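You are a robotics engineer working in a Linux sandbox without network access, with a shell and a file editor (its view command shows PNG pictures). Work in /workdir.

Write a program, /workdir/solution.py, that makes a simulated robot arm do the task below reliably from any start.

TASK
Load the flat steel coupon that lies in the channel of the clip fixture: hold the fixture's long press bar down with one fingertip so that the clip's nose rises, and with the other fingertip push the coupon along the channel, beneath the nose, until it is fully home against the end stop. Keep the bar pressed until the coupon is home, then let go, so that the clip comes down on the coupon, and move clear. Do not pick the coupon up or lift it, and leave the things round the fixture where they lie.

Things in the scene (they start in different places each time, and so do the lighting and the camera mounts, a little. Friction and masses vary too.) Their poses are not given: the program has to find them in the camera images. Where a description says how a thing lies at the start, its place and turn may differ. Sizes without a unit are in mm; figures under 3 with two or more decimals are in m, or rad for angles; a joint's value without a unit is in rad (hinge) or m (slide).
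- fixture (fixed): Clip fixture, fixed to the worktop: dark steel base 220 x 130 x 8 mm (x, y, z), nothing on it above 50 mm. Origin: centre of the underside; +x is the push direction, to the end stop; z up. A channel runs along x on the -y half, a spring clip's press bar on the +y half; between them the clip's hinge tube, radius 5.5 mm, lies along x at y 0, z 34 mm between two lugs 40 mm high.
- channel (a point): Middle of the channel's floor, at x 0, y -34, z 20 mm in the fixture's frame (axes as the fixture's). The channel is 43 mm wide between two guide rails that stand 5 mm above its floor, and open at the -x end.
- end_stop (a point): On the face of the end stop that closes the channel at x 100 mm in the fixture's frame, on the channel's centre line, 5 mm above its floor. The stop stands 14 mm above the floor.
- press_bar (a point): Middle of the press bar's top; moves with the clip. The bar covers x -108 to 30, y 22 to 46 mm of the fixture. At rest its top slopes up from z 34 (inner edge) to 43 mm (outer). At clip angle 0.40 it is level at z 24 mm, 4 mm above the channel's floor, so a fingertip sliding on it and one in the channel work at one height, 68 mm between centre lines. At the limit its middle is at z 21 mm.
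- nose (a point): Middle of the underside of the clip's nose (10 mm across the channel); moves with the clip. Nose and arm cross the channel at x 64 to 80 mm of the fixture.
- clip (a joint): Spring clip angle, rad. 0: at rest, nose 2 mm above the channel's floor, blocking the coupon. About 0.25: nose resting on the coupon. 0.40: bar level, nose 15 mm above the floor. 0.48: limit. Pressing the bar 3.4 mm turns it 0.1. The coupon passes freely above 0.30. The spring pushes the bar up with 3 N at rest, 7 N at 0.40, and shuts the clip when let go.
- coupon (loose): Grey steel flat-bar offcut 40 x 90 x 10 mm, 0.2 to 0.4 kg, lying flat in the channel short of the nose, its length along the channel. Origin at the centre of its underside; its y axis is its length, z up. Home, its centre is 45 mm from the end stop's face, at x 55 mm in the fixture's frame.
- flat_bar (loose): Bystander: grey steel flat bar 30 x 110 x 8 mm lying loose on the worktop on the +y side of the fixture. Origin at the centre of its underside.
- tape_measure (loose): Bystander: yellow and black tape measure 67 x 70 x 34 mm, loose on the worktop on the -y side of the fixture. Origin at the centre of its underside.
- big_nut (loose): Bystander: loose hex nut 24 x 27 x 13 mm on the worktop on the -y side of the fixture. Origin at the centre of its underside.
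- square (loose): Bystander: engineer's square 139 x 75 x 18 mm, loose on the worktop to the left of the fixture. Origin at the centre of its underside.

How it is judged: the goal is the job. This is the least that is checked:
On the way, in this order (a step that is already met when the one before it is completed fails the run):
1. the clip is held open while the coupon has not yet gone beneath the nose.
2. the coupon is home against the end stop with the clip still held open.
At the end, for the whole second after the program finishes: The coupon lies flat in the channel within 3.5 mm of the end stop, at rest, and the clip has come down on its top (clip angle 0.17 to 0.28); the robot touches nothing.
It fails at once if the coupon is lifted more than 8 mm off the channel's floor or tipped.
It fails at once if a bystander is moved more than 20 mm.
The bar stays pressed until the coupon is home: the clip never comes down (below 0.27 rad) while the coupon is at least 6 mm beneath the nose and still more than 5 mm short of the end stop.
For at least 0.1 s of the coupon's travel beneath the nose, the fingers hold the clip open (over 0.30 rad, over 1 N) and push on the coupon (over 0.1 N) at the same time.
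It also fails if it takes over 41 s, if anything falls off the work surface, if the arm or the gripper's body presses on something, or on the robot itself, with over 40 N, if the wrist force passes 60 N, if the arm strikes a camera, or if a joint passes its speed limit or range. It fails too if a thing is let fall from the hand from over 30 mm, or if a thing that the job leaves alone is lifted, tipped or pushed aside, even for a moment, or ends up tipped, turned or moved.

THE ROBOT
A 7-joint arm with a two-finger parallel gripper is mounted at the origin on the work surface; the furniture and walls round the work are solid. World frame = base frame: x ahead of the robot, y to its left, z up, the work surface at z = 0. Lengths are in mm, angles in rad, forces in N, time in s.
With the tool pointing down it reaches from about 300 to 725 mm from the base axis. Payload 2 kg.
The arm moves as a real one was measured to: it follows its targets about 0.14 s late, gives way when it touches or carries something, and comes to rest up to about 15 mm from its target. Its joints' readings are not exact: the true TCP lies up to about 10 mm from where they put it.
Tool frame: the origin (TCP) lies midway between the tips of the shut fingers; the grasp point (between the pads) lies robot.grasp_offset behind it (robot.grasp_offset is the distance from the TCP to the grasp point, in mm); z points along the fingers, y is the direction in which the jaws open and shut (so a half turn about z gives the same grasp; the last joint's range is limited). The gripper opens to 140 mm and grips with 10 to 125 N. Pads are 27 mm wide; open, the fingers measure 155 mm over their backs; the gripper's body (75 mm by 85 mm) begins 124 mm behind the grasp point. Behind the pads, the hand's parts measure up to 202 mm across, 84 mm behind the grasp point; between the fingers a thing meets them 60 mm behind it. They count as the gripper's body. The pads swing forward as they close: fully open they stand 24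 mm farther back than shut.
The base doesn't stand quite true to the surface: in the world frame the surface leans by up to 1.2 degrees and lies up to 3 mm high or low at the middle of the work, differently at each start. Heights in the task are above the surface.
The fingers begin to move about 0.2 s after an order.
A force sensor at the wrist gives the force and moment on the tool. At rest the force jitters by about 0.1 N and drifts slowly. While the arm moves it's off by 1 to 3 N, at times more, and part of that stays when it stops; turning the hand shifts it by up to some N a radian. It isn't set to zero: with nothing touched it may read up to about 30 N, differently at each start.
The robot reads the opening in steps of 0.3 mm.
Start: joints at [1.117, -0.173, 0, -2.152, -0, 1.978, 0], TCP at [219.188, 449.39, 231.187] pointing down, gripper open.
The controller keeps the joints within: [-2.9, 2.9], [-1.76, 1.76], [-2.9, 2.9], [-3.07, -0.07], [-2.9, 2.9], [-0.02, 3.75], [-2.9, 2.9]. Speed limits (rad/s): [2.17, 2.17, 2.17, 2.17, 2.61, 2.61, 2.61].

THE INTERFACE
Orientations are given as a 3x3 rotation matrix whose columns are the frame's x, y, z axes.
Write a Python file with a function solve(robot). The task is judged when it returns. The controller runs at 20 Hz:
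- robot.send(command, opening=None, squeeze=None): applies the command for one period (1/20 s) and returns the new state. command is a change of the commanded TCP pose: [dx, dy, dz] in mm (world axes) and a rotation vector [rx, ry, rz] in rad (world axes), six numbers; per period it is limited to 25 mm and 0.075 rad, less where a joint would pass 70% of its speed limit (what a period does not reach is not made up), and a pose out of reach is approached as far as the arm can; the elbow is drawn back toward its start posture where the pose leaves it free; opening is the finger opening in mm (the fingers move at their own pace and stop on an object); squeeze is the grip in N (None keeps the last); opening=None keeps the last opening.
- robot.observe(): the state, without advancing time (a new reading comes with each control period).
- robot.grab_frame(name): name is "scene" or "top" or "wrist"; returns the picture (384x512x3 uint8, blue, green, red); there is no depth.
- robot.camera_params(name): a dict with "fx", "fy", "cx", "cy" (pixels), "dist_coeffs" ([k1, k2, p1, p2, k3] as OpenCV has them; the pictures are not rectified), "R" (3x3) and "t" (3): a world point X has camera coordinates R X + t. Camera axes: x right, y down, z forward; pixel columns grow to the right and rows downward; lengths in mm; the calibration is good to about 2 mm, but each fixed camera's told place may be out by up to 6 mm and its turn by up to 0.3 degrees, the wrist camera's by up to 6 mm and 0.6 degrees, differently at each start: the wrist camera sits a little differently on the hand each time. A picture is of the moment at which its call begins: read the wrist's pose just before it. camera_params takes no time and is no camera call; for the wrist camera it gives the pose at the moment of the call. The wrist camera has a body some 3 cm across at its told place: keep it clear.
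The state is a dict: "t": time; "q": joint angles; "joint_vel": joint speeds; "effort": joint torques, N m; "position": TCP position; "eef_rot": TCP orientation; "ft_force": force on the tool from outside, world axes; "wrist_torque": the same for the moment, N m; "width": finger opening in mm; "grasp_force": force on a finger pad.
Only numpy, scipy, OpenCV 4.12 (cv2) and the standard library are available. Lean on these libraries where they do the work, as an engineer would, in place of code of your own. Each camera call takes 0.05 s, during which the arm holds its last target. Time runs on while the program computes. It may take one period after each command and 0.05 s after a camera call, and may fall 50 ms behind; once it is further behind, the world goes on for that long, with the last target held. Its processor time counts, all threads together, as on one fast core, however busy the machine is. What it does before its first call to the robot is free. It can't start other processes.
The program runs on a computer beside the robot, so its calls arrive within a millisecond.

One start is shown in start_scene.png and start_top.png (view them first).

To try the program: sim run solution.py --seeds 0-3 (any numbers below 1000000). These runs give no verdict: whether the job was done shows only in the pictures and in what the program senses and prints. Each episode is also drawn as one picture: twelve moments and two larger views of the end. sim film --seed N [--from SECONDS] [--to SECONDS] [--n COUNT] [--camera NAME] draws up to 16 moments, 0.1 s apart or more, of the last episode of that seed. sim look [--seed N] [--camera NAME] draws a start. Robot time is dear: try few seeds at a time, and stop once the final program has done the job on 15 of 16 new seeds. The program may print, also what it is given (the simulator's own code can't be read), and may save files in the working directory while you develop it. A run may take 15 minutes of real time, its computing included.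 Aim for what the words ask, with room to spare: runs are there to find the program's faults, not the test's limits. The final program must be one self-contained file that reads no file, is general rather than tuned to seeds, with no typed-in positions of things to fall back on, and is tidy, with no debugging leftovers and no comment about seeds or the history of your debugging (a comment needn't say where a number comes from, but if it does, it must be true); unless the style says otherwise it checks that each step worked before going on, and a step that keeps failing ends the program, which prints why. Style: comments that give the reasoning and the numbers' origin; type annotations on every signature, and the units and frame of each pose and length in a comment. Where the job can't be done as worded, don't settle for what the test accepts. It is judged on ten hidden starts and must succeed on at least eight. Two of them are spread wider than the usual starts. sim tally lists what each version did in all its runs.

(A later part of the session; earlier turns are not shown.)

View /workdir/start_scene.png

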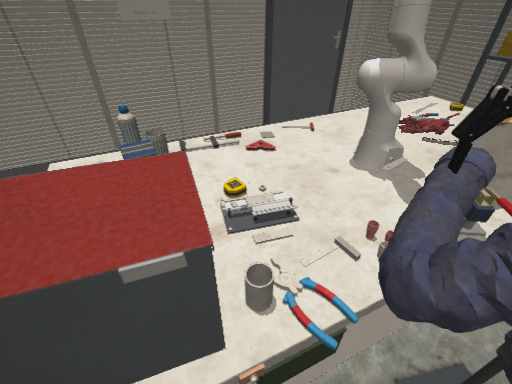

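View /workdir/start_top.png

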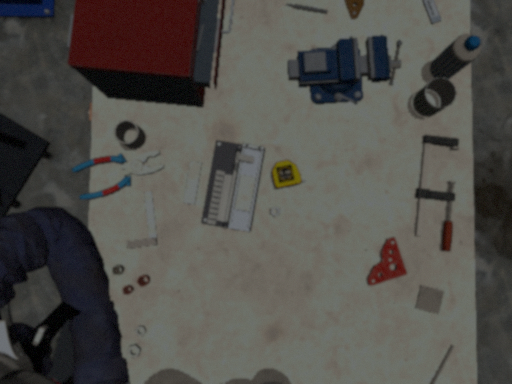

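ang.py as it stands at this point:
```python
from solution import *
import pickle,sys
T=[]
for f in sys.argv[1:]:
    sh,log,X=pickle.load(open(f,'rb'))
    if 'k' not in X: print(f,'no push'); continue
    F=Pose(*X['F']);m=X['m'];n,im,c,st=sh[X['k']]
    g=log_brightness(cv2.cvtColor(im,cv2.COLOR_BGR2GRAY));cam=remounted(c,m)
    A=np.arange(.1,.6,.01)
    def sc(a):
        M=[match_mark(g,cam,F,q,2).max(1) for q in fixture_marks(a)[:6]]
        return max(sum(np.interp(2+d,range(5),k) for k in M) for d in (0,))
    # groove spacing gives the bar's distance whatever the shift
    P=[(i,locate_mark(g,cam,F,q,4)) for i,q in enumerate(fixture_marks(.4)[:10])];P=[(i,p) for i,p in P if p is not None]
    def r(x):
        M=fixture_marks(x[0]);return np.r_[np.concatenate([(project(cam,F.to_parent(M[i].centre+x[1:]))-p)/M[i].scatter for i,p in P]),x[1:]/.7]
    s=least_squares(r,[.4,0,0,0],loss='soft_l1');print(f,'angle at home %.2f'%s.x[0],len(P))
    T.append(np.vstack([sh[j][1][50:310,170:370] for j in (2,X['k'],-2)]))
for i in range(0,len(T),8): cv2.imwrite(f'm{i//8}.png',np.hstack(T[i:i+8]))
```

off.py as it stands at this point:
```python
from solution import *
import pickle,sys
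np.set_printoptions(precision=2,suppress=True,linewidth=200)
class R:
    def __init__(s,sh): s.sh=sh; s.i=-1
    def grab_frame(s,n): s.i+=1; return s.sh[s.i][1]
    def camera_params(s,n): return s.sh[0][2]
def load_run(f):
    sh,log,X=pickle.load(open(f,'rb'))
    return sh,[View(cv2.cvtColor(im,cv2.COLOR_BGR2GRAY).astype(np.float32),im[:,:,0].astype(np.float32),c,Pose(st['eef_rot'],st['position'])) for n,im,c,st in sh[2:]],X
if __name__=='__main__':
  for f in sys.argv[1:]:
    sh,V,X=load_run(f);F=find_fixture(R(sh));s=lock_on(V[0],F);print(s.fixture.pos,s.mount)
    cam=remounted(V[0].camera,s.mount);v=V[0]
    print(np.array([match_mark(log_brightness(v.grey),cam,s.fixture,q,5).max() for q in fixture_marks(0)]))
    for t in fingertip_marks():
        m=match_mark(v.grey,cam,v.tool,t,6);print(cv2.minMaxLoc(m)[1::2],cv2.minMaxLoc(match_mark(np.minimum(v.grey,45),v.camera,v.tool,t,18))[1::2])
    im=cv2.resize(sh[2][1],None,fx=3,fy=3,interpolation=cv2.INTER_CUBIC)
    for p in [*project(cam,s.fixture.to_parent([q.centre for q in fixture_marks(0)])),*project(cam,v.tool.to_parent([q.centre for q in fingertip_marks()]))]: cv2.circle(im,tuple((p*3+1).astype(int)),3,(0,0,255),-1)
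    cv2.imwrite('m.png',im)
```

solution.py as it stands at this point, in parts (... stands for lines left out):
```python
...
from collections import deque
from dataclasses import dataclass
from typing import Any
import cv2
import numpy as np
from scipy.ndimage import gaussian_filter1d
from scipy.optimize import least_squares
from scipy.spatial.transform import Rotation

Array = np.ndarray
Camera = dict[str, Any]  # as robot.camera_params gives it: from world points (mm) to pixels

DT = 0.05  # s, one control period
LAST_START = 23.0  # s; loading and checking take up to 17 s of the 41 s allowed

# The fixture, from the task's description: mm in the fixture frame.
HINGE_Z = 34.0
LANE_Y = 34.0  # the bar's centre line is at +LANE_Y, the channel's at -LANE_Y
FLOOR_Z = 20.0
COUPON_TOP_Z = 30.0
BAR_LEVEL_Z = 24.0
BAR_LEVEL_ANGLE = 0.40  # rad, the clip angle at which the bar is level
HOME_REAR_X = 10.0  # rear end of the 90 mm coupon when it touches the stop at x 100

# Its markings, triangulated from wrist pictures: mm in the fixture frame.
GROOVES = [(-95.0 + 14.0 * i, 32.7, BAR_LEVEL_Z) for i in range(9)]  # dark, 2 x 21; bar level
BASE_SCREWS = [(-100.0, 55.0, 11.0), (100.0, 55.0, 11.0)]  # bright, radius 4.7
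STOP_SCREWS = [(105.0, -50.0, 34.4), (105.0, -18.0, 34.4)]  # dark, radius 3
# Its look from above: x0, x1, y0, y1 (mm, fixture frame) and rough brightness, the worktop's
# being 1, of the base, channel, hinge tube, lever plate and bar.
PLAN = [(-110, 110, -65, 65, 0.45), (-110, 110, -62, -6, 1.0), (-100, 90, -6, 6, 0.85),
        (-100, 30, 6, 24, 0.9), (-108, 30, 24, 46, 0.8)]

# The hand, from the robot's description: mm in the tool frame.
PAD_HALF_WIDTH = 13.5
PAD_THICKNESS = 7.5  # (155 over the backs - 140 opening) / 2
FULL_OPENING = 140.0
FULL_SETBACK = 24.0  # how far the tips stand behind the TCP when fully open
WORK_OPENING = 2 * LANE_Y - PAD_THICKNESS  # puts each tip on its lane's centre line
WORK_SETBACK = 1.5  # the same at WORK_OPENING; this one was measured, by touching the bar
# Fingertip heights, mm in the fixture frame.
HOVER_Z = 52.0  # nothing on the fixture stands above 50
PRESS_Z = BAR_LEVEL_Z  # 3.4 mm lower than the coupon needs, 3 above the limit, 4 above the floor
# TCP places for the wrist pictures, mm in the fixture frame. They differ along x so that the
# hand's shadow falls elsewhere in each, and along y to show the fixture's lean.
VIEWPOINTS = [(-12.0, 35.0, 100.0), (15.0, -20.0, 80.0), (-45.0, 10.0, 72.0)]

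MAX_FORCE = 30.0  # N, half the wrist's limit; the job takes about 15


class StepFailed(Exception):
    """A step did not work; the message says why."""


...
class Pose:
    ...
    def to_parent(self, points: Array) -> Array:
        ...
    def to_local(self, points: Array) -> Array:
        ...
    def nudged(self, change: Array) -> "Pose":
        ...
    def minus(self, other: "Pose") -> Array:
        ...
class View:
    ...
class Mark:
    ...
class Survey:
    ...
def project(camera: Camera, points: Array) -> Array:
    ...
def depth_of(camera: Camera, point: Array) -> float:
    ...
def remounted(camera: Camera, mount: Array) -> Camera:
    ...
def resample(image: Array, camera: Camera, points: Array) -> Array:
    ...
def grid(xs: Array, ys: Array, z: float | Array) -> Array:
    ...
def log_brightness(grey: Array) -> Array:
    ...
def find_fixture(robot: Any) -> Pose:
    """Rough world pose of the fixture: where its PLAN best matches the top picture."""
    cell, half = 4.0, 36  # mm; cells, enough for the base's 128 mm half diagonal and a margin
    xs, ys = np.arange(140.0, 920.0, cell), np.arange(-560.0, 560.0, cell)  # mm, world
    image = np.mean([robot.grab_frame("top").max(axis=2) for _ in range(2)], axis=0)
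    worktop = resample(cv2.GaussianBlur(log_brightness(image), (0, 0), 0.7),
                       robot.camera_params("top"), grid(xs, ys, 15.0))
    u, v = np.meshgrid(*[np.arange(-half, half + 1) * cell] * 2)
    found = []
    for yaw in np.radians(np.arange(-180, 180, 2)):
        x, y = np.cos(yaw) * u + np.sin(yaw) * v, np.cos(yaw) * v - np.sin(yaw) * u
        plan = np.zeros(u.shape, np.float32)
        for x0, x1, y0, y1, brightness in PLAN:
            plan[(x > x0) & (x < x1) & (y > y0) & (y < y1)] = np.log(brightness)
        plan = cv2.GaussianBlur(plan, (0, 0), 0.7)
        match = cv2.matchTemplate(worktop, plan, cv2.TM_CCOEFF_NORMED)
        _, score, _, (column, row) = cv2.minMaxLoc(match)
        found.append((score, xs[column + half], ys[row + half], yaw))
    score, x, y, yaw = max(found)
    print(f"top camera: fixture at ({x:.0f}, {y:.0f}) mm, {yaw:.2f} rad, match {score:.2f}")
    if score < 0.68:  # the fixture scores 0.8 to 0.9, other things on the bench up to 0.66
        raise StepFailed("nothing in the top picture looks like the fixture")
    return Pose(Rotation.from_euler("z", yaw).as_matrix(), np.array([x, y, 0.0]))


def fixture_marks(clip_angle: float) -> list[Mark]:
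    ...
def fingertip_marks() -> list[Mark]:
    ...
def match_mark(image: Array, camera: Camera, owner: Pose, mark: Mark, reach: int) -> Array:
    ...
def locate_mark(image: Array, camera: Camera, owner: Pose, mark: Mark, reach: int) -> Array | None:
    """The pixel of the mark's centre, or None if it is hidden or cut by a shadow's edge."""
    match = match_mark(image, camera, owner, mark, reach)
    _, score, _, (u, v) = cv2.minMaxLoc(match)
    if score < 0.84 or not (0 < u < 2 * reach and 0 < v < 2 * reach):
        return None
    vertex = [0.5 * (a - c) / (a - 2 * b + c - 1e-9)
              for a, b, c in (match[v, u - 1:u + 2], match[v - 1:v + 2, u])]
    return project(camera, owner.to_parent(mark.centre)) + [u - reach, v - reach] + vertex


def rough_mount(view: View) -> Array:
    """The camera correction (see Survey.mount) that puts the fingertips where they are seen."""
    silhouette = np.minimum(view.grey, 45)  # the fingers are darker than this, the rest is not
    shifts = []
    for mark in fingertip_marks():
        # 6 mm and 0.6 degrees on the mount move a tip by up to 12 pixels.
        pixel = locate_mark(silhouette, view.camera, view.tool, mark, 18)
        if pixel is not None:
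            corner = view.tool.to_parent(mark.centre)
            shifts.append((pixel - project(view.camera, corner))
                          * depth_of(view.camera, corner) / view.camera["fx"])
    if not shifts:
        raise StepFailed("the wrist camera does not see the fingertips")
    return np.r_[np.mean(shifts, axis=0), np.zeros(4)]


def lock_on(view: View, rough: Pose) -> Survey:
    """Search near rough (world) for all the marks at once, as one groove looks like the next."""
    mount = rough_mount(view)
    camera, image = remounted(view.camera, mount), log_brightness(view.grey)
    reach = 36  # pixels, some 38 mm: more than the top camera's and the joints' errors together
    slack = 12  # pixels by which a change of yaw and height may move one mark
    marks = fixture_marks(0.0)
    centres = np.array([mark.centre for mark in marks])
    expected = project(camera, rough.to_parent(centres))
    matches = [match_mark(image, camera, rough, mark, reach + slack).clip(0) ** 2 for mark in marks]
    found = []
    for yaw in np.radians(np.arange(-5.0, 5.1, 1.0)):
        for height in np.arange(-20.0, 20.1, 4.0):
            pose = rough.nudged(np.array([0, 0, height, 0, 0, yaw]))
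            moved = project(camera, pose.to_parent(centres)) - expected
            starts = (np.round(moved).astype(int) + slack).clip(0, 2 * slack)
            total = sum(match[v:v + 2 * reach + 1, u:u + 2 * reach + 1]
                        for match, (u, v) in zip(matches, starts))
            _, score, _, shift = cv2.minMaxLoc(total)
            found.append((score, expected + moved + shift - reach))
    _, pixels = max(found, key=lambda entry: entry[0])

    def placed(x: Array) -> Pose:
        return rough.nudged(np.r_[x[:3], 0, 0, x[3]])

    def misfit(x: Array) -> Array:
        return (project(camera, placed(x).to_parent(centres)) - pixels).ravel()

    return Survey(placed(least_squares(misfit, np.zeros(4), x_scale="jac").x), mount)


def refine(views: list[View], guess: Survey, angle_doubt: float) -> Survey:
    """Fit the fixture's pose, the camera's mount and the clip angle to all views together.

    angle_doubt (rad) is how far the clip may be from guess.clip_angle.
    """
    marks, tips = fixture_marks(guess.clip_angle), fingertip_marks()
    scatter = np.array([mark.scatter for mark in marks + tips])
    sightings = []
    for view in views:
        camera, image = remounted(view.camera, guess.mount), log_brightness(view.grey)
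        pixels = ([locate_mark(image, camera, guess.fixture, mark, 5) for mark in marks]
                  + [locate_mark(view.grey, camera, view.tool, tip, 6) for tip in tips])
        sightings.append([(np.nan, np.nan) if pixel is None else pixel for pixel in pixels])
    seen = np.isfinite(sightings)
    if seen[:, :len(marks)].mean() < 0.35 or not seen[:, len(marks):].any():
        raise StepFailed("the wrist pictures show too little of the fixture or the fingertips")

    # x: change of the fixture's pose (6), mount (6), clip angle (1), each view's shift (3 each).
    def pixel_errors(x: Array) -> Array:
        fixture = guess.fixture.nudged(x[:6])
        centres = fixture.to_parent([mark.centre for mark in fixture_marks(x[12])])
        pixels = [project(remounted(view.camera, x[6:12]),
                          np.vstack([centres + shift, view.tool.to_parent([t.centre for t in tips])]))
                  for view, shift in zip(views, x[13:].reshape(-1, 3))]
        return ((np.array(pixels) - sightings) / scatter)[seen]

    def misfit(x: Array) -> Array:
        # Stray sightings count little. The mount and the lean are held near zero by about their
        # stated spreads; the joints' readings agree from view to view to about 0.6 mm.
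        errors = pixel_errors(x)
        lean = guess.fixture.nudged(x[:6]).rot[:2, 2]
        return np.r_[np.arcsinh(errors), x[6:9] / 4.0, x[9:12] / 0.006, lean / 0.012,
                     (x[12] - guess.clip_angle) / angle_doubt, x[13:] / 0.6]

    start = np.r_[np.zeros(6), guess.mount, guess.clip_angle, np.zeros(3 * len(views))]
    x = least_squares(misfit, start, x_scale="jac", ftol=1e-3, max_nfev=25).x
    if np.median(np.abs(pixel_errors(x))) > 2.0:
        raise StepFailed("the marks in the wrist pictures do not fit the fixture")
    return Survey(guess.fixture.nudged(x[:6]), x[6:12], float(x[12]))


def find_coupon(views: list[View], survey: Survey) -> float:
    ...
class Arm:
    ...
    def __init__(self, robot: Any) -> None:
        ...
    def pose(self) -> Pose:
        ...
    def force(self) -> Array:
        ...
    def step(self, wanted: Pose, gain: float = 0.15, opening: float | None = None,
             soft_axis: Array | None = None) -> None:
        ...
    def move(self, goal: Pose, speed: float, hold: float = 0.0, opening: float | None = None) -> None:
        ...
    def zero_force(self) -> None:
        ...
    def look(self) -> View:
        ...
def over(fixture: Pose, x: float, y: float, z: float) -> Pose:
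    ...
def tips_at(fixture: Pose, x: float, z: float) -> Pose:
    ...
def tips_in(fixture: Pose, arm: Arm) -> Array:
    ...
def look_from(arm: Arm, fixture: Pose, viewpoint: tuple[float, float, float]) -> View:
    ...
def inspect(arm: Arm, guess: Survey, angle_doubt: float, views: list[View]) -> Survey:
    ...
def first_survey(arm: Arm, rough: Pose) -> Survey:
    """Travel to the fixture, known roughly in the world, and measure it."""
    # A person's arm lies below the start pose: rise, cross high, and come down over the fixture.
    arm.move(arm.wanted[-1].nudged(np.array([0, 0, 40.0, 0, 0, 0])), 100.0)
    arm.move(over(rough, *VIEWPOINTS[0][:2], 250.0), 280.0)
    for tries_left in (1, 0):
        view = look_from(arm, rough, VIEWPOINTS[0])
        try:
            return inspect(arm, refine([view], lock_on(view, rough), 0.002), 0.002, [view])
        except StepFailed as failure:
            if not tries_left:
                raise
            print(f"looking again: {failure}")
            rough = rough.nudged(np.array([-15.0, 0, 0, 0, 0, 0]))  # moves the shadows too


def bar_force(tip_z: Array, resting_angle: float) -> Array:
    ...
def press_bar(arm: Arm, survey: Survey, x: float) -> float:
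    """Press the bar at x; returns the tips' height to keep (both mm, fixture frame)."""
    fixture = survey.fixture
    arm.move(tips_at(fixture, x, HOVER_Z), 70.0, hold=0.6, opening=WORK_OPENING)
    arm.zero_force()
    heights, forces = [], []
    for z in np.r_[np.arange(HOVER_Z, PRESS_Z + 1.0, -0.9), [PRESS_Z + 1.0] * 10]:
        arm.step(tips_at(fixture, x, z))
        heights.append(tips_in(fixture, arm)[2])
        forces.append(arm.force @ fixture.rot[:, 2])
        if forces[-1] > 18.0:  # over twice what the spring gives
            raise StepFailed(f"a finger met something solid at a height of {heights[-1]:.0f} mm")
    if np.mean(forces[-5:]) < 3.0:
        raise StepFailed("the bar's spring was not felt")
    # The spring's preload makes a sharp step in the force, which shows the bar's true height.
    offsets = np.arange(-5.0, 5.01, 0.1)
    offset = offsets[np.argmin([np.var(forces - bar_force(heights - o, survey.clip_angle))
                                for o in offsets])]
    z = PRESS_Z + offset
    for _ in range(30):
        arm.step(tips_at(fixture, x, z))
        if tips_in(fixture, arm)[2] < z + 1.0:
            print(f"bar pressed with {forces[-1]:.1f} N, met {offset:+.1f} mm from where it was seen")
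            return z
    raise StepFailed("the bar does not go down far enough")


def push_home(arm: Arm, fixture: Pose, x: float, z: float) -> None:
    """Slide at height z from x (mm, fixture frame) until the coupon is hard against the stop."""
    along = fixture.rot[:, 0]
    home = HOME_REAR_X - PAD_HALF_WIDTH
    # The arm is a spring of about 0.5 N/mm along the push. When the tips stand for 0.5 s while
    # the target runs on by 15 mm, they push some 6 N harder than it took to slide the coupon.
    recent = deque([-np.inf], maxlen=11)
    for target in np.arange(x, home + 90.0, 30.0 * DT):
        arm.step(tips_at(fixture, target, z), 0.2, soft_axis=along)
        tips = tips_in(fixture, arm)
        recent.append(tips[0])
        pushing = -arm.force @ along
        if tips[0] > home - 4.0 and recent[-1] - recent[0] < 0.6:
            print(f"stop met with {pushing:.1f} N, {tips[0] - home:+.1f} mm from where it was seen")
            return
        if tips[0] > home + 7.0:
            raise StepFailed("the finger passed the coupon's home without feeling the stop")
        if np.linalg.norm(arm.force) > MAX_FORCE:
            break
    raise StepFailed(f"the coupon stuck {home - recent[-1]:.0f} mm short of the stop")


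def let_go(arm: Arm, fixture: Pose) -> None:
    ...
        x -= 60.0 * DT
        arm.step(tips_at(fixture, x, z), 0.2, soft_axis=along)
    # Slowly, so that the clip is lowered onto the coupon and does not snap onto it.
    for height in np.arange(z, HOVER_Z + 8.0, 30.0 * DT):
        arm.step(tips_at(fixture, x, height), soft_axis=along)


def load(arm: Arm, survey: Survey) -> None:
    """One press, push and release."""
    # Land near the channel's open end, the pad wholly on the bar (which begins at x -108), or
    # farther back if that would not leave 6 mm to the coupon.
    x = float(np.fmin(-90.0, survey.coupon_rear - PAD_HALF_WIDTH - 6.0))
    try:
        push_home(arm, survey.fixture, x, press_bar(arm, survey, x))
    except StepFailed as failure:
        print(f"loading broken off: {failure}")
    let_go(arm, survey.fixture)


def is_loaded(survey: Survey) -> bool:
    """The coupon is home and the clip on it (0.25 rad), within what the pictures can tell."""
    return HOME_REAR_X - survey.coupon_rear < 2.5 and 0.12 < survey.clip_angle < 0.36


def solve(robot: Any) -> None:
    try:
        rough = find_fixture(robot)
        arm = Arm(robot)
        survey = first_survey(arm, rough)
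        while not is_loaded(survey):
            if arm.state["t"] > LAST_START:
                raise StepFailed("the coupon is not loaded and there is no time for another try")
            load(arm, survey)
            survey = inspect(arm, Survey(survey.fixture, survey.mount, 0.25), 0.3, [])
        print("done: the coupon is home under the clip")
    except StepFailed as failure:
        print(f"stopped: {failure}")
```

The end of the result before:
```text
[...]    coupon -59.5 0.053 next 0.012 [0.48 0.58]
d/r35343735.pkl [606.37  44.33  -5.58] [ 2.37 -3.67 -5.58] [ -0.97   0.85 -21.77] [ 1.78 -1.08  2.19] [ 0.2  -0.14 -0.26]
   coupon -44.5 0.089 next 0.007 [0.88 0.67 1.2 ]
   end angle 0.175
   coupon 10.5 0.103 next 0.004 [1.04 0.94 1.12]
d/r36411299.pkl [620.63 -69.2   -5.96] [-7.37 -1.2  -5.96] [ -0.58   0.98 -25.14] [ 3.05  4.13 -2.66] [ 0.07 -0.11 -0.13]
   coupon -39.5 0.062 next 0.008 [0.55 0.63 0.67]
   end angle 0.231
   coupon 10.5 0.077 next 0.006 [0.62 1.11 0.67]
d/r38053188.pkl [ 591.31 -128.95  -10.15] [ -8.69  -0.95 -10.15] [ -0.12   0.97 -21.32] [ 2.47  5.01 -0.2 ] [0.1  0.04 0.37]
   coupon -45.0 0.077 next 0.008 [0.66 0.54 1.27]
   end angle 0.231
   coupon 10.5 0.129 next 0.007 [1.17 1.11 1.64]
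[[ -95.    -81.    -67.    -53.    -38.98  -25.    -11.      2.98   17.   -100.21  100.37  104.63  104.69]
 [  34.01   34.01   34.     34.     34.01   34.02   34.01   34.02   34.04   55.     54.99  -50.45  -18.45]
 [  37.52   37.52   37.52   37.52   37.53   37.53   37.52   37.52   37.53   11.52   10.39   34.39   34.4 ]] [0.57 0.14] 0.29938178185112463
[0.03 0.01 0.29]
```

```bash
cd /workdir; python3 - <<'E'
s=open('solution.py').read()
def rep(a,b):
    global s
    assert a in s,a
    s=s.replace(a,b)
rep("32.7, BAR_LEVEL_Z) for i in range(9)]  # dark, 2 x 21; bar level","33.2, 24.1) for i in range(9)]  # dark, 2 x 21; with the bar level")
rep("(105.0, -50.0, 34.4), (105.0, -18.0, 34.4)","(104.7, -50.3, 34.4), (104.7, -18.3, 34.4)")
rep("ftol=1e-3, max_nfev=25","ftol=1e-4, max_nfev=30")
rep("HOME_REAR_X = 10.0","CLAMPED_ANGLE = 0.25  # rad, the clip angle with the nose resting on the coupon\nHOME_REAR_X = 10.0")
rep("""    offsets = np.arange(-5.0, 5.01, 0.1)
    offset = offsets[np.argmin([np.var(forces - bar_force(heights - o, survey.clip_angle))
                                for o in offsets])]""","""    resting = CLAMPED_ANGLE if survey.clip_angle > CLAMPED_ANGLE / 2 else 0.0
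    offsets = np.arange(-5.0, 5.01, 0.1)
    offset = offsets[np.argmin([np.var(forces - bar_force(heights - o, resting)) for o in offsets])]""")
rep('''the clip on it (0.25 rad), within what the pictures can tell."""
    return HOME_REAR_X - survey.coupon_rear < 2.5 and 0.12 < survey.clip_angle < 0.36''','''the clip on it, within what the pictures can tell."""
    return HOME_REAR_X - survey.coupon_rear < 2.5 and abs(survey.clip_angle - CLAMPED_ANGLE) < 0.12''')
rep("survey.mount, 0.25), 0.3, [])","survey.mount, CLAMPED_ANGLE), 0.3, [])")
rep("take up to 17 s","take under 18 s")
open('solution.py','w').write(s)
E
cat solution.py rec.py > run.py; sim run run.py --seeds 5,7,8,9 | grep -v drawn| tee out.txt; python3 ang.py $(grep -o 'd/r.*pkl' out.txt)
sed 's/        if tips\[0\] > home + 7.0:/        if tips[0] > home - 14 and arm.state["t"] < 18: raise StepFailed("injected")\n&/' solution.py > fault.py; sim run fault.py --seeds 4
```

View /workdir/m0.png

```text
seed 5: ran (20.99 s, 0.24 s of it while the program computed)
  peaks (forces smoothed over 0.04 s; joint_speed as a share of its limit): {'wrist_N': 20.51, 'joint_speed': 0.26}
  printed:
    top camera: fixture at (576, 4) mm, -0.21 rad, match 0.87
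    wrist camera: coupon 69.0 mm from the stop, clip at -0.00 rad
      F [574.19   4.59  -9.55] [ -0.11   0.71 -11.22] [ 2.58 -3.27 -1.1 ] [0.29 0.03 0.19] t 6.4
    bar pressed with 6.9 N, met +0.3 mm from where it was seen
    stop met with 14.2 N, +1.0 mm from where it was seen
      push y -1.4 1.2 dz -0.7 0.7 fz 5.3 10.0 t 14.2
    wrist camera: coupon 0.0 mm from the stop, clip at 0.26 rad
    done: the coupon is home under the clip
    d/r33746709.pkl
seed 7: ran (21.07 s, 0.22 s of it while the program computed)
  peaks (forces smoothed over 0.04 s; joint_speed as a share of its limit): {'wrist_N': 21.46, 'joint_speed': 0.25}
  printed:
    top camera: fixture at (580, 36) mm, -0.24 rad, match 0.86
    wrist camera: coupon 63.0 mm from the stop, clip at 0.00 rad
      F [574.41  34.5   -7.13] [  0.25   0.02 -14.09] [-0.34  1.44 -3.86] [-0.05  0.07 -0.25] t 6.4
    bar pressed with 7.0 N, met +0.2 mm from where it was seen
    stop met with 14.8 N, +0.8 mm from where it was seen
      push y -1.9 3.0 dz -0.9 0.6 fz 5.5 10.9 t 14.3
    wrist camera: coupon 0.0 mm from the stop, clip at 0.25 rad
    done: the coupon is home under the clip
    d/r20307710.pkl
seed 8: ran (20.48 s, 0.23 s of it while the program computed)
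  peaks (forces smoothed over 0.04 s; joint_speed as a share of its limit): {'wrist_N': 19.57, 'joint_speed': 0.23}
  printed:
    top camera: fixture at (532, 144) mm, 0.24 rad, match 0.85
    wrist camera: coupon 48.5 mm from the stop, clip at 0.00 rad
      F [525.94 142.4   -7.74] [-0.53  1.   14.91] [ 0.08  3.01 -3.19] [ 0.21 -0.06  0.4 ] t 5.9
    bar pressed with 6.4 N, met -0.0 mm from where it was seen
    stop met with 12.8 N, +0.8 mm from where it was seen
      push y -1.7 0.8 dz -0.7 0.8 fz 5.5 10.0 t 13.6
    wrist camera: coupon -0.5 mm from the stop, clip at 0.25 rad
    done: the coupon is home under the clip
    d/r32250483.pkl
seed 9: ran (6.57 s, 0.17 s of it while the program computed)
  peaks (forces smoothed over 0.04 s; joint_speed as a share of its limit): {'wrist_N': 1.61, 'joint_speed': 0.25}
  printed:
    top camera: fixture at (576, -12) mm, 0.24 rad, match 0.84
    looking again: the wrist camera does not see the fingertips
    stopped: the wrist camera does not see the fingertips
    d/r35646423.pkl
4 run
d/r33746709.pkl angle at home 0.38 7
d/r20307710.pkl angle at home 0.39 7
d/r32250483.pkl angle at home 0.37 6
d/r35646423.pkl no push
seed 4: ran (33.15 s, 0.15 s of it while the program computed)
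  peaks (forces smoothed over 0.04 s; joint_speed as a share of its limit): {'wrist_N': 19.2, 'joint_speed': 0.26}
  printed:
    top camera: fixture at (604, 48) mm, -0.38 rad, match 0.87
    wrist camera: coupon 55.0 mm from the stop, clip at 0.00 rad
    bar pressed with 6.6 N, met +1.2 mm from where it was seen
    loading broken off: injected
    wrist camera: coupon 10.5 mm from the stop, clip at 0.22 rad
    bar pressed with 6.7 N, met +1.4 mm from where it was seen
    stop met with 13.2 N, +1.1 mm from where it was seen
    wrist camera: coupon 0.0 mm from the stop, clip at 0.24 rad
    done: the coupon is home under the clip
seed 4 drawn, picture: /workdir/pics/film_18_4.png
1 run
```

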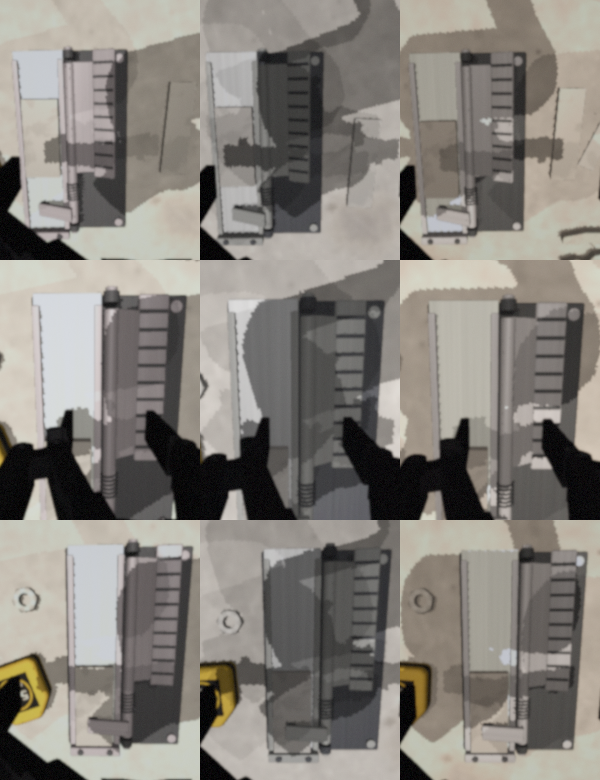

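```bash
cd /workdir; python3 - <<'E'
from off import *
import glob
sh,V,X=load_run('d/r35646423.pkl');v=V[0]
for t in fingertip_marks(): print(project(v.camera,v.tool.to_parent(t.centre)),cv2.minMaxLoc(match_mark(np.minimum(v.grey,45),v.camera,v.tool,t,18))[1::2],cv2.minMaxLoc(match_mark(v.grey,v.camera,v.tool,t,18))[1::2])
cv2.imwrite('m.png',cv2.resize(sh[2][1],None,fx=2,fy=2))
for f in glob.glob('d/r*.pkl'):
    v=load_run(f)[1][0];print(f,np.percentile(v.grey[345:380,220:380],[5,50,95]),np.percentile(v.grey[:200],[.5,50]))
E
```

View /workdir/m.png

```text
[369.95 212.06] (0.19765542447566986, (36, 36)) (0.9963717460632324, (25, 19))
[185.56 212.42] (0.704565167427063, (6, 35)) (0.9807560443878174, (22, 19))
d/r32250483.pkl [ 0.  6. 13.] [ 42. 174.]
d/r16644998.pkl [ 0.  4. 11.] [ 34. 148.]
d/r35343735.pkl [ 4. 13. 20.] [ 56. 174.]
d/r36411299.pkl [ 3.  9. 15.] [ 47. 157.]
d/r30962661.pkl [ 3. 11. 20.] [ 76. 166.]
d/r38053188.pkl [ 1.  6. 13.] [ 30. 160.]
d/r32254666.pkl [ 6. 12. 18.] [ 45. 177.]
d/r20307710.pkl [ 0.  6. 12.] [ 32. 164.]
d/r33746709.pkl [ 1.  7. 14.] [ 54. 187.]
d/r35646423.pkl [ 7. 18. 29.] [ 60. 156.]
```

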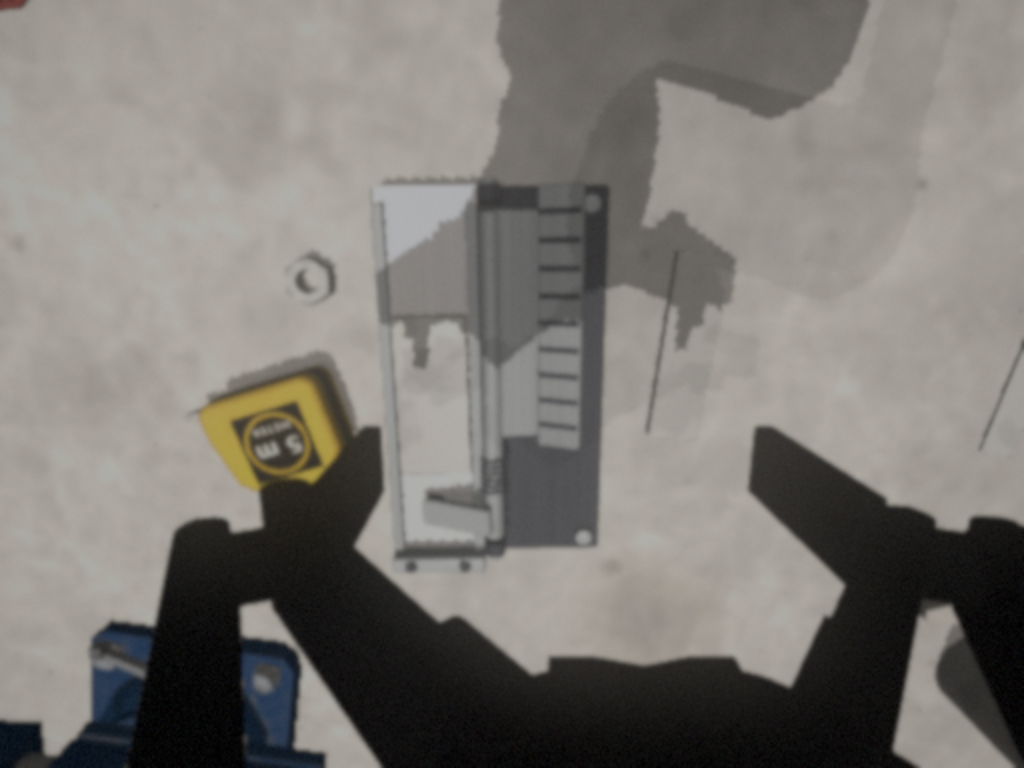

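```bash
cd /workdir; python3 - <<'E'
s=open('solution.py').read()
a=s.index("    silhouette = np.minimum");b=s.index("def lock_on")
s=s[:a]+'''    reach = 18  # pixels; 6 mm and 0.6 degrees on the mount move a tip by up to 12
    tips = fingertip_marks()
    matches = [match_mark(view.grey, view.camera, view.tool, tip, reach) for tip in tips]
    # Both tips shift alike, to within a few pixels, which no other dark corner imitates.
    total = cv2.GaussianBlur(sum(match.clip(0) ** 6 for match in matches), (0, 0), 2.0)
    shift = np.array(cv2.minMaxLoc(total)[3]) - reach
    depth = depth_of(view.camera, view.tool.to_parent(tips[0].centre))
    return np.r_[shift * depth / view.camera["fx"], np.zeros(4)]


'''+s[b:]
open('solution.py','w').write(s)
E
cat > off3.py <<'E'
from off import *
import glob
for f in sorted(glob.glob('d/r*.pkl')):
    sh,V,X=load_run(f);F=find_fixture(R(sh));s0=lock_on(V[0],F);s=refine(V[:1],s0,.002);A=V[:3];s=refine(A,s,.002)
    print(f,s0.mount[:2],s.mount[:3],s.fixture.pos-s0.fixture.pos,find_coupon(A,s),np.array([match_mark(v.grey,remounted(v.camera,s.mount),v.tool,t,2).max() for v in A for t in fingertip_marks()]),[rough_mount(v)[:2] for v in A[1:]])
E
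python3 off3.py | grep -v ^top;  cat solution.py rec.py > run.py; sim run run.py --seeds 9-12 | grep -v drawn| tee out.txt; python3 ang.py $(grep -o 'd/r.*pkl' out.txt)
```

```text
d/r16644998.pkl [4.56 2.28] [ 3.11  2.91 -6.34] [ 0.65  1.51 -2.82] -35.5 [1.   0.99 0.93 0.81 1.   1.  ] [array([6.07, 3.04]), array([3.8 , 2.28])]
d/r20307710.pkl [0.   2.28] [-0.33  1.47 -3.87] [ 1.14  0.09 -4.5 ] -53.0 [0.99 0.98 0.92 0.85 0.88 0.97] [array([0.76, 1.52]), array([-0.76,  2.28])]
d/r30962661.pkl [-2.28  3.04] [-2.79  4.09 -2.4 ] [-0.18  0.95 -2.39] -53.0 [0.99 0.98 0.8  0.77 0.9  1.  ] [array([ 3.8 , -2.28]), array([-3.04,  3.8 ])]
d/r32250483.pkl [0.   3.04] [ 0.1   2.84 -3.22] [ 0.55  1.13 -0.46] -38.5 [0.99 0.97 0.92 0.86 0.99 1.  ] [array([0.  , 3.04]), array([0.  , 3.04])]
d/r32254666.pkl [2.28 1.52] [ 1.28  0.33 -4.  ] [ 1.83  1.59 -6.73] -58.0 [0.99 0.92 0.99 0.93 0.96 0.95] [array([1.52, 0.76]), array([2.28, 0.76])]
d/r33746709.pkl [ 3.04 -3.8 ] [ 2.57 -3.28 -1.1 ] [ 0.44  1.21 -0.59] -59.0 [1.   0.99 0.99 0.89 1.   1.  ] [array([ 3.04, -4.56]), array([ 3.04, -3.8 ])]
d/r35343735.pkl [ 1.52 -2.28] [ 1.61 -1.12  2.2 ] [-0.95  1.18  3.56] -45.0 [1.   0.98 0.92 0.92 0.98 0.96] [array([ 0.76, -1.52]), array([ 0.76, -2.28])]
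d/r35646423.pkl [3.8  0.76] [ 3.78  1.55 -3.76] [ 1.06 -0.05 -1.56] -43.5 [1.   0.98 1.   0.98] [array([4.55, 0.76])]
d/r36411299.pkl [3.04 4.56] [ 3.09  4.03 -2.66] [ 0.6   0.56 -3.63] -39.5 [1.   0.99 0.93 0.97 1.   0.99] [array([3.04, 3.8 ]), array([3.04, 4.56])]
d/r38053188.pkl [3.04 5.31] [ 2.41  5.04 -0.19] [0.35 0.99 0.72] -45.0 [1.   0.91 0.87 0.84 1.   0.94] [array([ 12.15, -13.66]), array([2.28, 5.31])]
seed 9: ran (21.52 s, 0.17 s of it while the program computed)
  peaks (forces smoothed over 0.04 s; joint_speed as a share of its limit): {'wrist_N': 24.15, 'joint_speed': 0.27}
  printed:
    top camera: fixture at (576, -12) mm, 0.24 rad, match 0.84
    wrist camera: coupon 53.0 mm from the stop, clip at -0.00 rad
      F [562.55 -12.99  -7.89] [-0.41  1.67 14.34] [ 3.7   1.47 -3.67] [0.34 0.05 0.08] t 6.4
    bar pressed with 5.9 N, met -1.2 mm from where it was seen
    stop met with 16.2 N, +1.6 mm from where it was seen
      push y -1.3 0.2 dz -1.1 0.7 fz 6.3 12.1 t 14.6
    wrist camera: coupon 1.5 mm from the stop, clip at 0.21 rad
    done: the coupon is home under the clip
    d/r35646423.pkl
seed 10: ran (21.48 s, 0.18 s of it while the program computed)
  peaks (forces smoothed over 0.04 s; joint_speed as a share of its limit): {'wrist_N': 21.78, 'joint_speed': 0.29}
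  printed:
    top camera: fixture at (520, -112) mm, -0.35 rad, match 0.84
    wrist camera: coupon 57.5 mm from the stop, clip at -0.00 rad
      F [ 517.91 -114.84   -6.11] [ -0.63   1.61 -17.97] [-1.77  3.6   1.78] [ 0.18 -0.27 -0.13] t 6.7
    bar pressed with 5.9 N, met -1.5 mm from where it was seen
    stop met with 14.6 N, +1.1 mm from where it was seen
      push y -1.8 1.8 dz -0.7 0.6 fz 6.4 11.5 t 14.6
    wrist camera: coupon -0.5 mm from the stop, clip at 0.20 rad
    done: the coupon is home under the clip
    d/r26350266.pkl
seed 11: ran (21.42 s, 0.23 s of it while the program computed)
  peaks (forces smoothed over 0.04 s; joint_speed as a share of its limit): {'wrist_N': 20.12, 'joint_speed': 0.25}
  printed:
    top camera: fixture at (604, 96) mm, -0.42 rad, match 0.72
    wrist camera: coupon 68.0 mm from the stop, clip at 0.00 rad
      F [608.19  96.58 -11.01] [ -0.54   0.07 -24.18] [3.51 4.01 0.59] [-0.19  0.02  0.24] t 6.7
    bar pressed with 6.6 N, met -0.2 mm from where it was seen
    stop met with 14.4 N, +1.3 mm from where it was seen
      push y -1.6 3.5 dz -0.9 0.7 fz 5.6 10.7 t 14.6
    wrist camera: coupon 1.5 mm from the stop, clip at 0.24 rad
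    done: the coupon is home under the clip
    d/r28143158.pkl
seed 12: ran (21.07 s, 0.17 s of it while the program computed)
  peaks (forces smoothed over 0.04 s; joint_speed as a share of its limit): {'wrist_N': 20.23, 'joint_speed': 0.24}
  printed:
    top camera: fixture at (476, 24) mm, -0.31 rad, match 0.86
    wrist camera: coupon 61.5 mm from the stop, clip at 0.00 rad
      F [472.57  18.82  -6.24] [ -1.51  -0.14 -16.51] [ 1.62 -0.35 -6.26] [-0.03 -0.29  0.18] t 6.5
    bar pressed with 6.4 N, met +0.1 mm from where it was seen
    stop met with 14.5 N, +1.4 mm from where it was seen
      push y -1.7 1.7 dz -1.8 0.9 fz 4.9 10.9 t 14.3
    wrist camera: coupon 0.0 mm from the stop, clip at 0.25 rad
    done: the coupon is home under the clip
    d/r19086609.pkl
4 run
d/r35646423.pkl angle at home 0.41 6
d/r26350266.pkl angle at home 0.40 7
d/r28143158.pkl angle at home 0.38 7
d/r19086609.pkl angle at home 0.39 7
```

```bash
cd /workdir; python3 - <<'E'
from off import *
T=[]
for f in ('d/r28143158.pkl','d/r35646423.pkl'):
    sh,V,X=load_run(f)
    T.append(np.hstack([cv2.resize(cv2.convertScaleAbs(sh[0][1][70:280,150:330],alpha=1.6),(400,480))]+[cv2.resize(s[1][130:310,190:340],(400,480),interpolation=cv2.INTER_CUBIC) for s in sh[-3:]]))
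cv2.imwrite('m.png',np.vstack(T))
E
ls -t pics | head -4
```

View /workdir/m.png

```text
film_22_12.png
film_22_11.png
film_22_10.png
film_22_9.png
```

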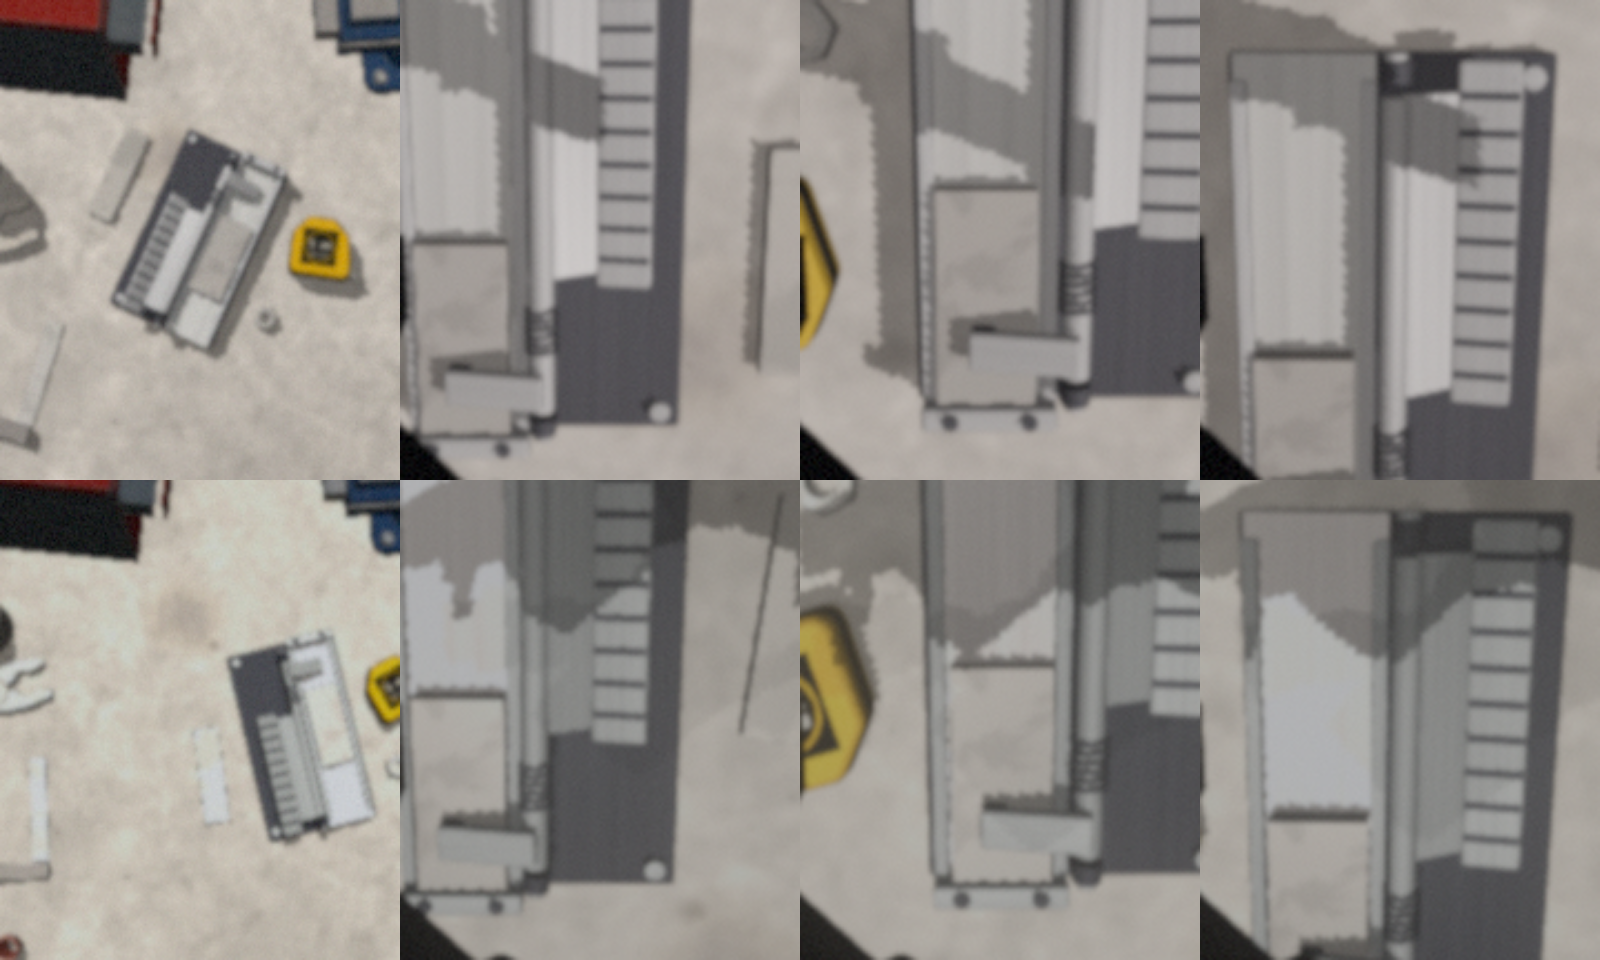

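```bash
cd /workdir; python3 - <<'E'
s=open('solution.py').read()
def rep(a,b):
    global s
    assert a in s,a
    s=s.replace(a,b)
rep("""    u, v = np.meshgrid(*[np""","""    # The arm reaches 300 to 725 mm from its axis; the fixture can only be about there.
    in_reach = (np.abs(np.hypot(*np.meshgrid(xs[half:-half], ys[half:-half])) - 515.0) < 245.0)
    u, v = np.meshgrid(*[np""")
rep("in_reach = (np.abs(np.hypot(*np.meshgrid(xs[half:-half], ys[half:-half])) - 515.0) < 245.0)","radius = np.hypot(*np.meshgrid(xs[half:-half], ys[half:-half]))\n    in_reach = ((radius > 270.0) & (radius < 760.0)).astype(np.uint8)")
rep("cv2.minMaxLoc(match)\n        found","cv2.minMaxLoc(match, in_reach)\n        found")
rep("score < 0.68:  # the fixture scores 0.8 to 0.9, other things on the bench up to 0.66","score < 0.55:  # the fixture scores 0.7 to 0.9, the less the longer its shadows")
a=s.index("def rough_mount");b=s.index("def lock_on")
s=s[:a]+'''def rough_mount(views: list[View]) -> Array:
    """The camera correction (see Survey.mount) that puts the fingertips where they are seen."""
    reach = 18  # pixels; 6 mm and 0.6 degrees on the mount move a tip by up to 12
    camera, tool, tips = views[0].camera, views[0].tool, fingertip_marks()
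    # Of pictures from different places, only the fingers are dark in all.
    fingers = np.max([view.grey for view in views], axis=0)
    # Both tips shift alike, to within a few pixels.
    left, right = (cv2.GaussianBlur(match_mark(fingers, camera, tool, tip, reach).clip(0) ** 6,
                                    (0, 0), 2.0) for tip in tips)
    shift = np.array(cv2.minMaxLoc(left * right)[3]) - reach
    return np.r_[shift * depth_of(camera, tool.to_parent(tips[0].centre)) / camera["fx"], np.zeros(4)]


'''+s[b:]
rep("def lock_on(view: View, rough: Pose)","def lock_on(view: View, rough: Pose, mount: Array)")
rep("    mount = rough_mount(view)\n","")
rep("""    arm.move(over(rough, *VIEWPOINTS[0][:2], 250.0), 280.0)
""","""    on_the_way = [arm.look()]
    arm.move(over(rough, *VIEWPOINTS[0][:2], 250.0), 280.0)
    on_the_way.append(arm.look())
""")
rep("""            return inspect(arm, refine([view], lock_on(view, rough), 0.002), 0.002, [view])""",
"""            guess = lock_on(view, rough, rough_mount([view, *on_the_way]))
            return inspect(arm, refine([view], guess, SHUT_DOUBT), SHUT_DOUBT, [view])""")
rep("MAX_FORCE = 30.0  # N, half the wrist's limit; the job takes about 15","SHUT_DOUBT = 0.002  # rad; at the start the spring holds the clip at its rest angle\nMAX_FORCE = 30.0  # N, half the wrist's limit; the job takes about 20")
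rep("tips[0] > home - 4.0","tips[0] > home - 2.5")
rep('''def load(arm: Arm, survey: Survey) -> None:
    """One press, push and release."""''','''def load(arm: Arm, survey: Survey) -> bool:
    """One press, push and release; returns whether the end stop was felt."""''')
rep('''press_bar(arm, survey, x))
    except StepFailed as failure:
        print(f"loading broken off: {failure}")
    let_go(arm, survey.fixture)
''','''press_bar(arm, survey, x))
        stop_felt = True
    except StepFailed as failure:
        print(f"loading broken off: {failure}")
        stop_felt = False
    let_go(arm, survey.fixture)
    return stop_felt
''')
rep("def is_loaded(survey: Survey)","def is_loaded(survey: Survey, stop_felt: bool)")
rep("""    return HOME_REAR_X - survey.coupon_rear < 2.5 and abs(survey.clip_angle - CLAMPED_ANGLE) < 0.12""",
"""    # The coupon's own shadow can make it look a few mm short; having felt the stop outweighs that.
    gap = HOME_REAR_X - survey.coupon_rear
    return gap < (5.0 if stop_felt else 2.0) and abs(survey.clip_angle - CLAMPED_ANGLE) < 0.12""")
rep("        while not is_loaded(survey):","        stop_felt = False\n        while not is_loaded(survey, stop_felt):")
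rep("            load(arm, survey)","            stop_felt = load(arm, survey)")
rep("def solve(robot: Any) -> None:\n",'def solve(robot: Any) -> None:\n    """Survey, then load and check; load again if the check fails and there is time."""\n')
open('solution.py','w').write(s)
E
cat > off3.py <<'E'
from off import *
import glob,inspect as I,solution
src=I.getsource(find_fixture).replace("        found.append((score,","        ys2,xs2=np.indices(match.shape); ALL.append((match*in_reach,yaw))\n        found.append((score,")
for f in sorted(glob.glob('d/r*.pkl')):
    d=dict(vars(solution),ALL=[]);exec(src,d)
    sh,V,X=load_run(f);F=d['find_fixture'](R(sh))
    A=np.array([a for a,_ in d['ALL']]);k,i,j=np.unravel_index(A.argmax(),A.shape);B=A.copy();B[max(k-8,0):k+9,max(i-8,0):i+9,max(j-8,0):j+9]=0
    print('   runner-up',B.max().round(2),np.array(np.unravel_index(B.argmax(),B.shape))-[k,i,j],rough_mount(V[:2])[:2],rough_mount(V[1:2])[:2],X.get('m',[0,0])[:2])
E
python3 off3.py; awk 'length>102' solution.py
```

```text
top camera: fixture at (596, -72) mm, -0.10 rad, match 0.83
   runner-up 0.6 [-9  3 -2] [3.04 2.28] [3.04 3.04] [3.06 3.26]
top camera: fixture at (476, 24) mm, -0.31 rad, match 0.86
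   runner-up 0.66 [92  7 37] [0.76 0.  ] [0.   0.76] [ 1.62 -0.35]
top camera: fixture at (580, 36) mm, -0.24 rad, match 0.86
   runner-up 0.64 [-1  3 -9] [0.   2.28] [0.76 1.52] [-0.34  1.44]
top camera: fixture at (520, -112) mm, -0.35 rad, match 0.84
   runner-up 0.62 [ 0  3 -9] [-3.04  3.04] [-3.04  2.28] [-1.77  3.6 ]
top camera: fixture at (604, 96) mm, -0.42 rad, match 0.72
   runner-up 0.52 [-55 -80 -59] [3.8  4.55] [3.04 5.31] [3.51 4.01]
top camera: fixture at (512, 32) mm, 0.38 rad, match 0.86
   runner-up 0.62 [-89  28  25] [-2.28  3.04] [-2.28  4.56] [-2.91  4.15]
top camera: fixture at (532, 144) mm, 0.24 rad, match 0.85
   runner-up 0.61 [43 -6 24] [0.   3.04] [0.   3.04] [0.08 3.01]
top camera: fixture at (508, -152) mm, 0.07 rad, match 0.82
   runner-up 0.65 [-89  19  31] [0.76 2.28] [1.52 0.76] [1.34 0.53]
top camera: fixture at (576, 4) mm, -0.21 rad, match 0.87
   runner-up 0.61 [-9  4 -1] [ 3.04 -3.8 ] [ 3.04 -5.31] [ 2.58 -3.27]
top camera: fixture at (604, 48) mm, -0.38 rad, match 0.87
   runner-up 0.62 [-9  4 -1] [ 1.52 -1.52] [ 1.52 -1.52] [ 1.95 -1.02]
top camera: fixture at (576, -12) mm, 0.24 rad, match 0.84
   runner-up 0.61 [-1 -1 -9] [3.8  0.76] [6.83 1.52] [3.7  1.47]
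top camera: fixture at (628, -68) mm, -0.45 rad, match 0.90
   runner-up 0.63 [-9  3  0] [3.04 4.56] [3.04 3.8 ] [3.19 4.27]
top camera: fixture at (600, -128) mm, -0.38 rad, match 0.84
   runner-up 0.58 [ 0  4 -9] [2.28 4.56] [1.52 4.55] [2.64 5.13]
        points = survey.fixture.to_parent(grid(xs, ys, np.where(xs > camera_x, FLOOR_Z, COUPON_TOP_Z)))
```

```bash
cd /workdir; python3 - <<'E'
s=open('solution.py').read()
s=s.replace("""        points = survey.fixture.to_parent(grid(xs, ys, np.where(xs > camera_x, FLOOR_Z, COUPON_TOP_Z)))
""","""        outline_z = np.where(xs > camera_x, FLOOR_Z, COUPON_TOP_Z)
        points = survey.fixture.to_parent(grid(xs, ys, outline_z))
""")
open('solution.py','w').write(s)
E
sim run solution.py --seeds 100-107 | tee f1.txt
```

```text
seed 100: ran (21.36 s, 0.16 s of it while the program computed)
  peaks (forces smoothed over 0.04 s; joint_speed as a share of its limit): {'wrist_N': 21.17, 'joint_speed': 0.24}
  printed:
    top camera: fixture at (568, -4) mm, -0.42 rad, match 0.84
    wrist camera: coupon 46.0 mm from the stop, clip at 0.00 rad
    bar pressed with 6.4 N, met -0.2 mm from where it was seen
    stop met with 15.0 N, +1.1 mm from where it was seen
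    wrist camera: coupon 0.5 mm from the stop, clip at 0.24 rad
    done: the coupon is home under the clip
seed 101: ran (20.8 s, 0.15 s of it while the program computed)
  peaks (forces smoothed over 0.04 s; joint_speed as a share of its limit): {'wrist_N': 21.7, 'joint_speed': 0.27}
  printed:
    top camera: fixture at (600, 92) mm, 0.07 rad, match 0.87
    wrist camera: coupon 63.5 mm from the stop, clip at 0.00 rad
    bar pressed with 6.1 N, met +0.1 mm from where it was seen
    stop met with 14.1 N, +1.2 mm from where it was seen
    wrist camera: coupon 0.0 mm from the stop, clip at 0.24 rad
    done: the coupon is home under the clip
seed 102: ran (20.97 s, 0.17 s of it while the program computed)
  peaks (forces smoothed over 0.04 s; joint_speed as a share of its limit): {'wrist_N': 20.98, 'joint_speed': 0.26}
  printed:
    top camera: fixture at (456, 36) mm, -0.17 rad, match 0.85
    wrist camera: coupon 53.5 mm from the stop, clip at -0.00 rad
    bar pressed with 6.7 N, met -0.3 mm from where it was seen
    stop met with 14.8 N, +1.5 mm from where it was seen
    wrist camera: coupon 1.0 mm from the stop, clip at 0.23 rad
    done: the coupon is home under the clip
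seed 103: ran (21.95 s, 0.15 s of it while the program computed)
  peaks (forces smoothed over 0.04 s; joint_speed as a share of its limit): {'wrist_N': 22.25, 'joint_speed': 0.29}
  printed:
    top camera: fixture at (584, -80) mm, 0.31 rad, match 0.86
    wrist camera: coupon 49.0 mm from the stop, clip at 0.00 rad
    bar pressed with 5.4 N, met -2.0 mm from where it was seen
    stop met with 14.5 N, +1.6 mm from where it was seen
    wrist camera: coupon 0.0 mm from the stop, clip at 0.27 rad
    done: the coupon is home under the clip
seed 104: ran (21.4 s, 0.15 s of it while the program computed)
  peaks (forces smoothed over 0.04 s; joint_speed as a share of its limit): {'wrist_N': 19.22, 'joint_speed': 0.22}
  printed:
    top camera: fixture at (580, 104) mm, -0.35 rad, match 0.82
    wrist camera: coupon 60.5 mm from the stop, clip at 0.00 rad
    bar pressed with 6.7 N, met -0.2 mm from where it was seen
    stop met with 14.2 N, +1.0 mm from where it was seen
    wrist camera: coupon 0.5 mm from the stop, clip at 0.25 rad
    done: the coupon is home under the clip
seed 105: ran (20.72 s, 0.17 s of it while the program computed)
  peaks (forces smoothed over 0.04 s; joint_speed as a share of its limit): {'wrist_N': 19.92, 'joint_speed': 0.24}
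  printed:
    top camera: fixture at (556, 96) mm, 0.00 rad, match 0.82
    wrist camera: coupon 60.5 mm from the stop, clip at -0.00 rad
    bar pressed with 6.2 N, met -0.0 mm from where it was seen
    stop met with 13.4 N, +1.2 mm from where it was seen
    wrist camera: coupon -0.5 mm from the stop, clip at 0.24 rad
    done: the coupon is home under the clip
seed 106: ran (21.03 s, 0.18 s of it while the program computed)
  peaks (forces smoothed over 0.04 s; joint_speed as a share of its limit): {'wrist_N': 19.0, 'joint_speed': 0.27}
  printed:
    top camera: fixture at (588, -4) mm, -0.07 rad, match 0.70
    wrist camera: coupon 46.5 mm from the stop, clip at 0.00 rad
    bar pressed with 6.0 N, met -1.3 mm from where it was seen
    stop met with 13.3 N, +1.6 mm from where it was seen
    wrist camera: coupon 0.5 mm from the stop, clip at 0.25 rad
    done: the coupon is home under the clip
seed 107: ran (21.62 s, 0.17 s of it while the program computed)
  peaks (forces smoothed over 0.04 s; joint_speed as a share of its limit): {'wrist_N': 23.73, 'joint_speed': 0.28}
  printed:
    top camera: fixture at (488, -52) mm, 0.21 rad, match 0.85
    wrist camera: coupon 59.0 mm from the stop, clip at -0.00 rad
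    bar pressed with 5.6 N, met -0.8 mm from where it was seen
    stop met with 16.7 N, +1.8 mm from where it was seen
    wrist camera: coupon 1.0 mm from the stop, clip at 0.25 rad
    done: the coupon is home under the clip
seed 100 drawn, picture: /workdir/pics/film_30_100.png
seed 101 drawn, picture: /workdir/pics/film_30_101.png
seed 102 drawn, picture: /workdir/pics/film_30_102.png
seed 103 drawn, picture: /workdir/pics/film_30_103.png
seed 104 drawn, picture: /workdir/pics/film_30_104.png
seed 105 drawn, picture: /workdir/pics/film_30_105.png
seed 106 drawn, picture: /workdir/pics/film_30_106.png
seed 107 drawn, picture: /workdir/pics/film_30_107.png
8 run
```

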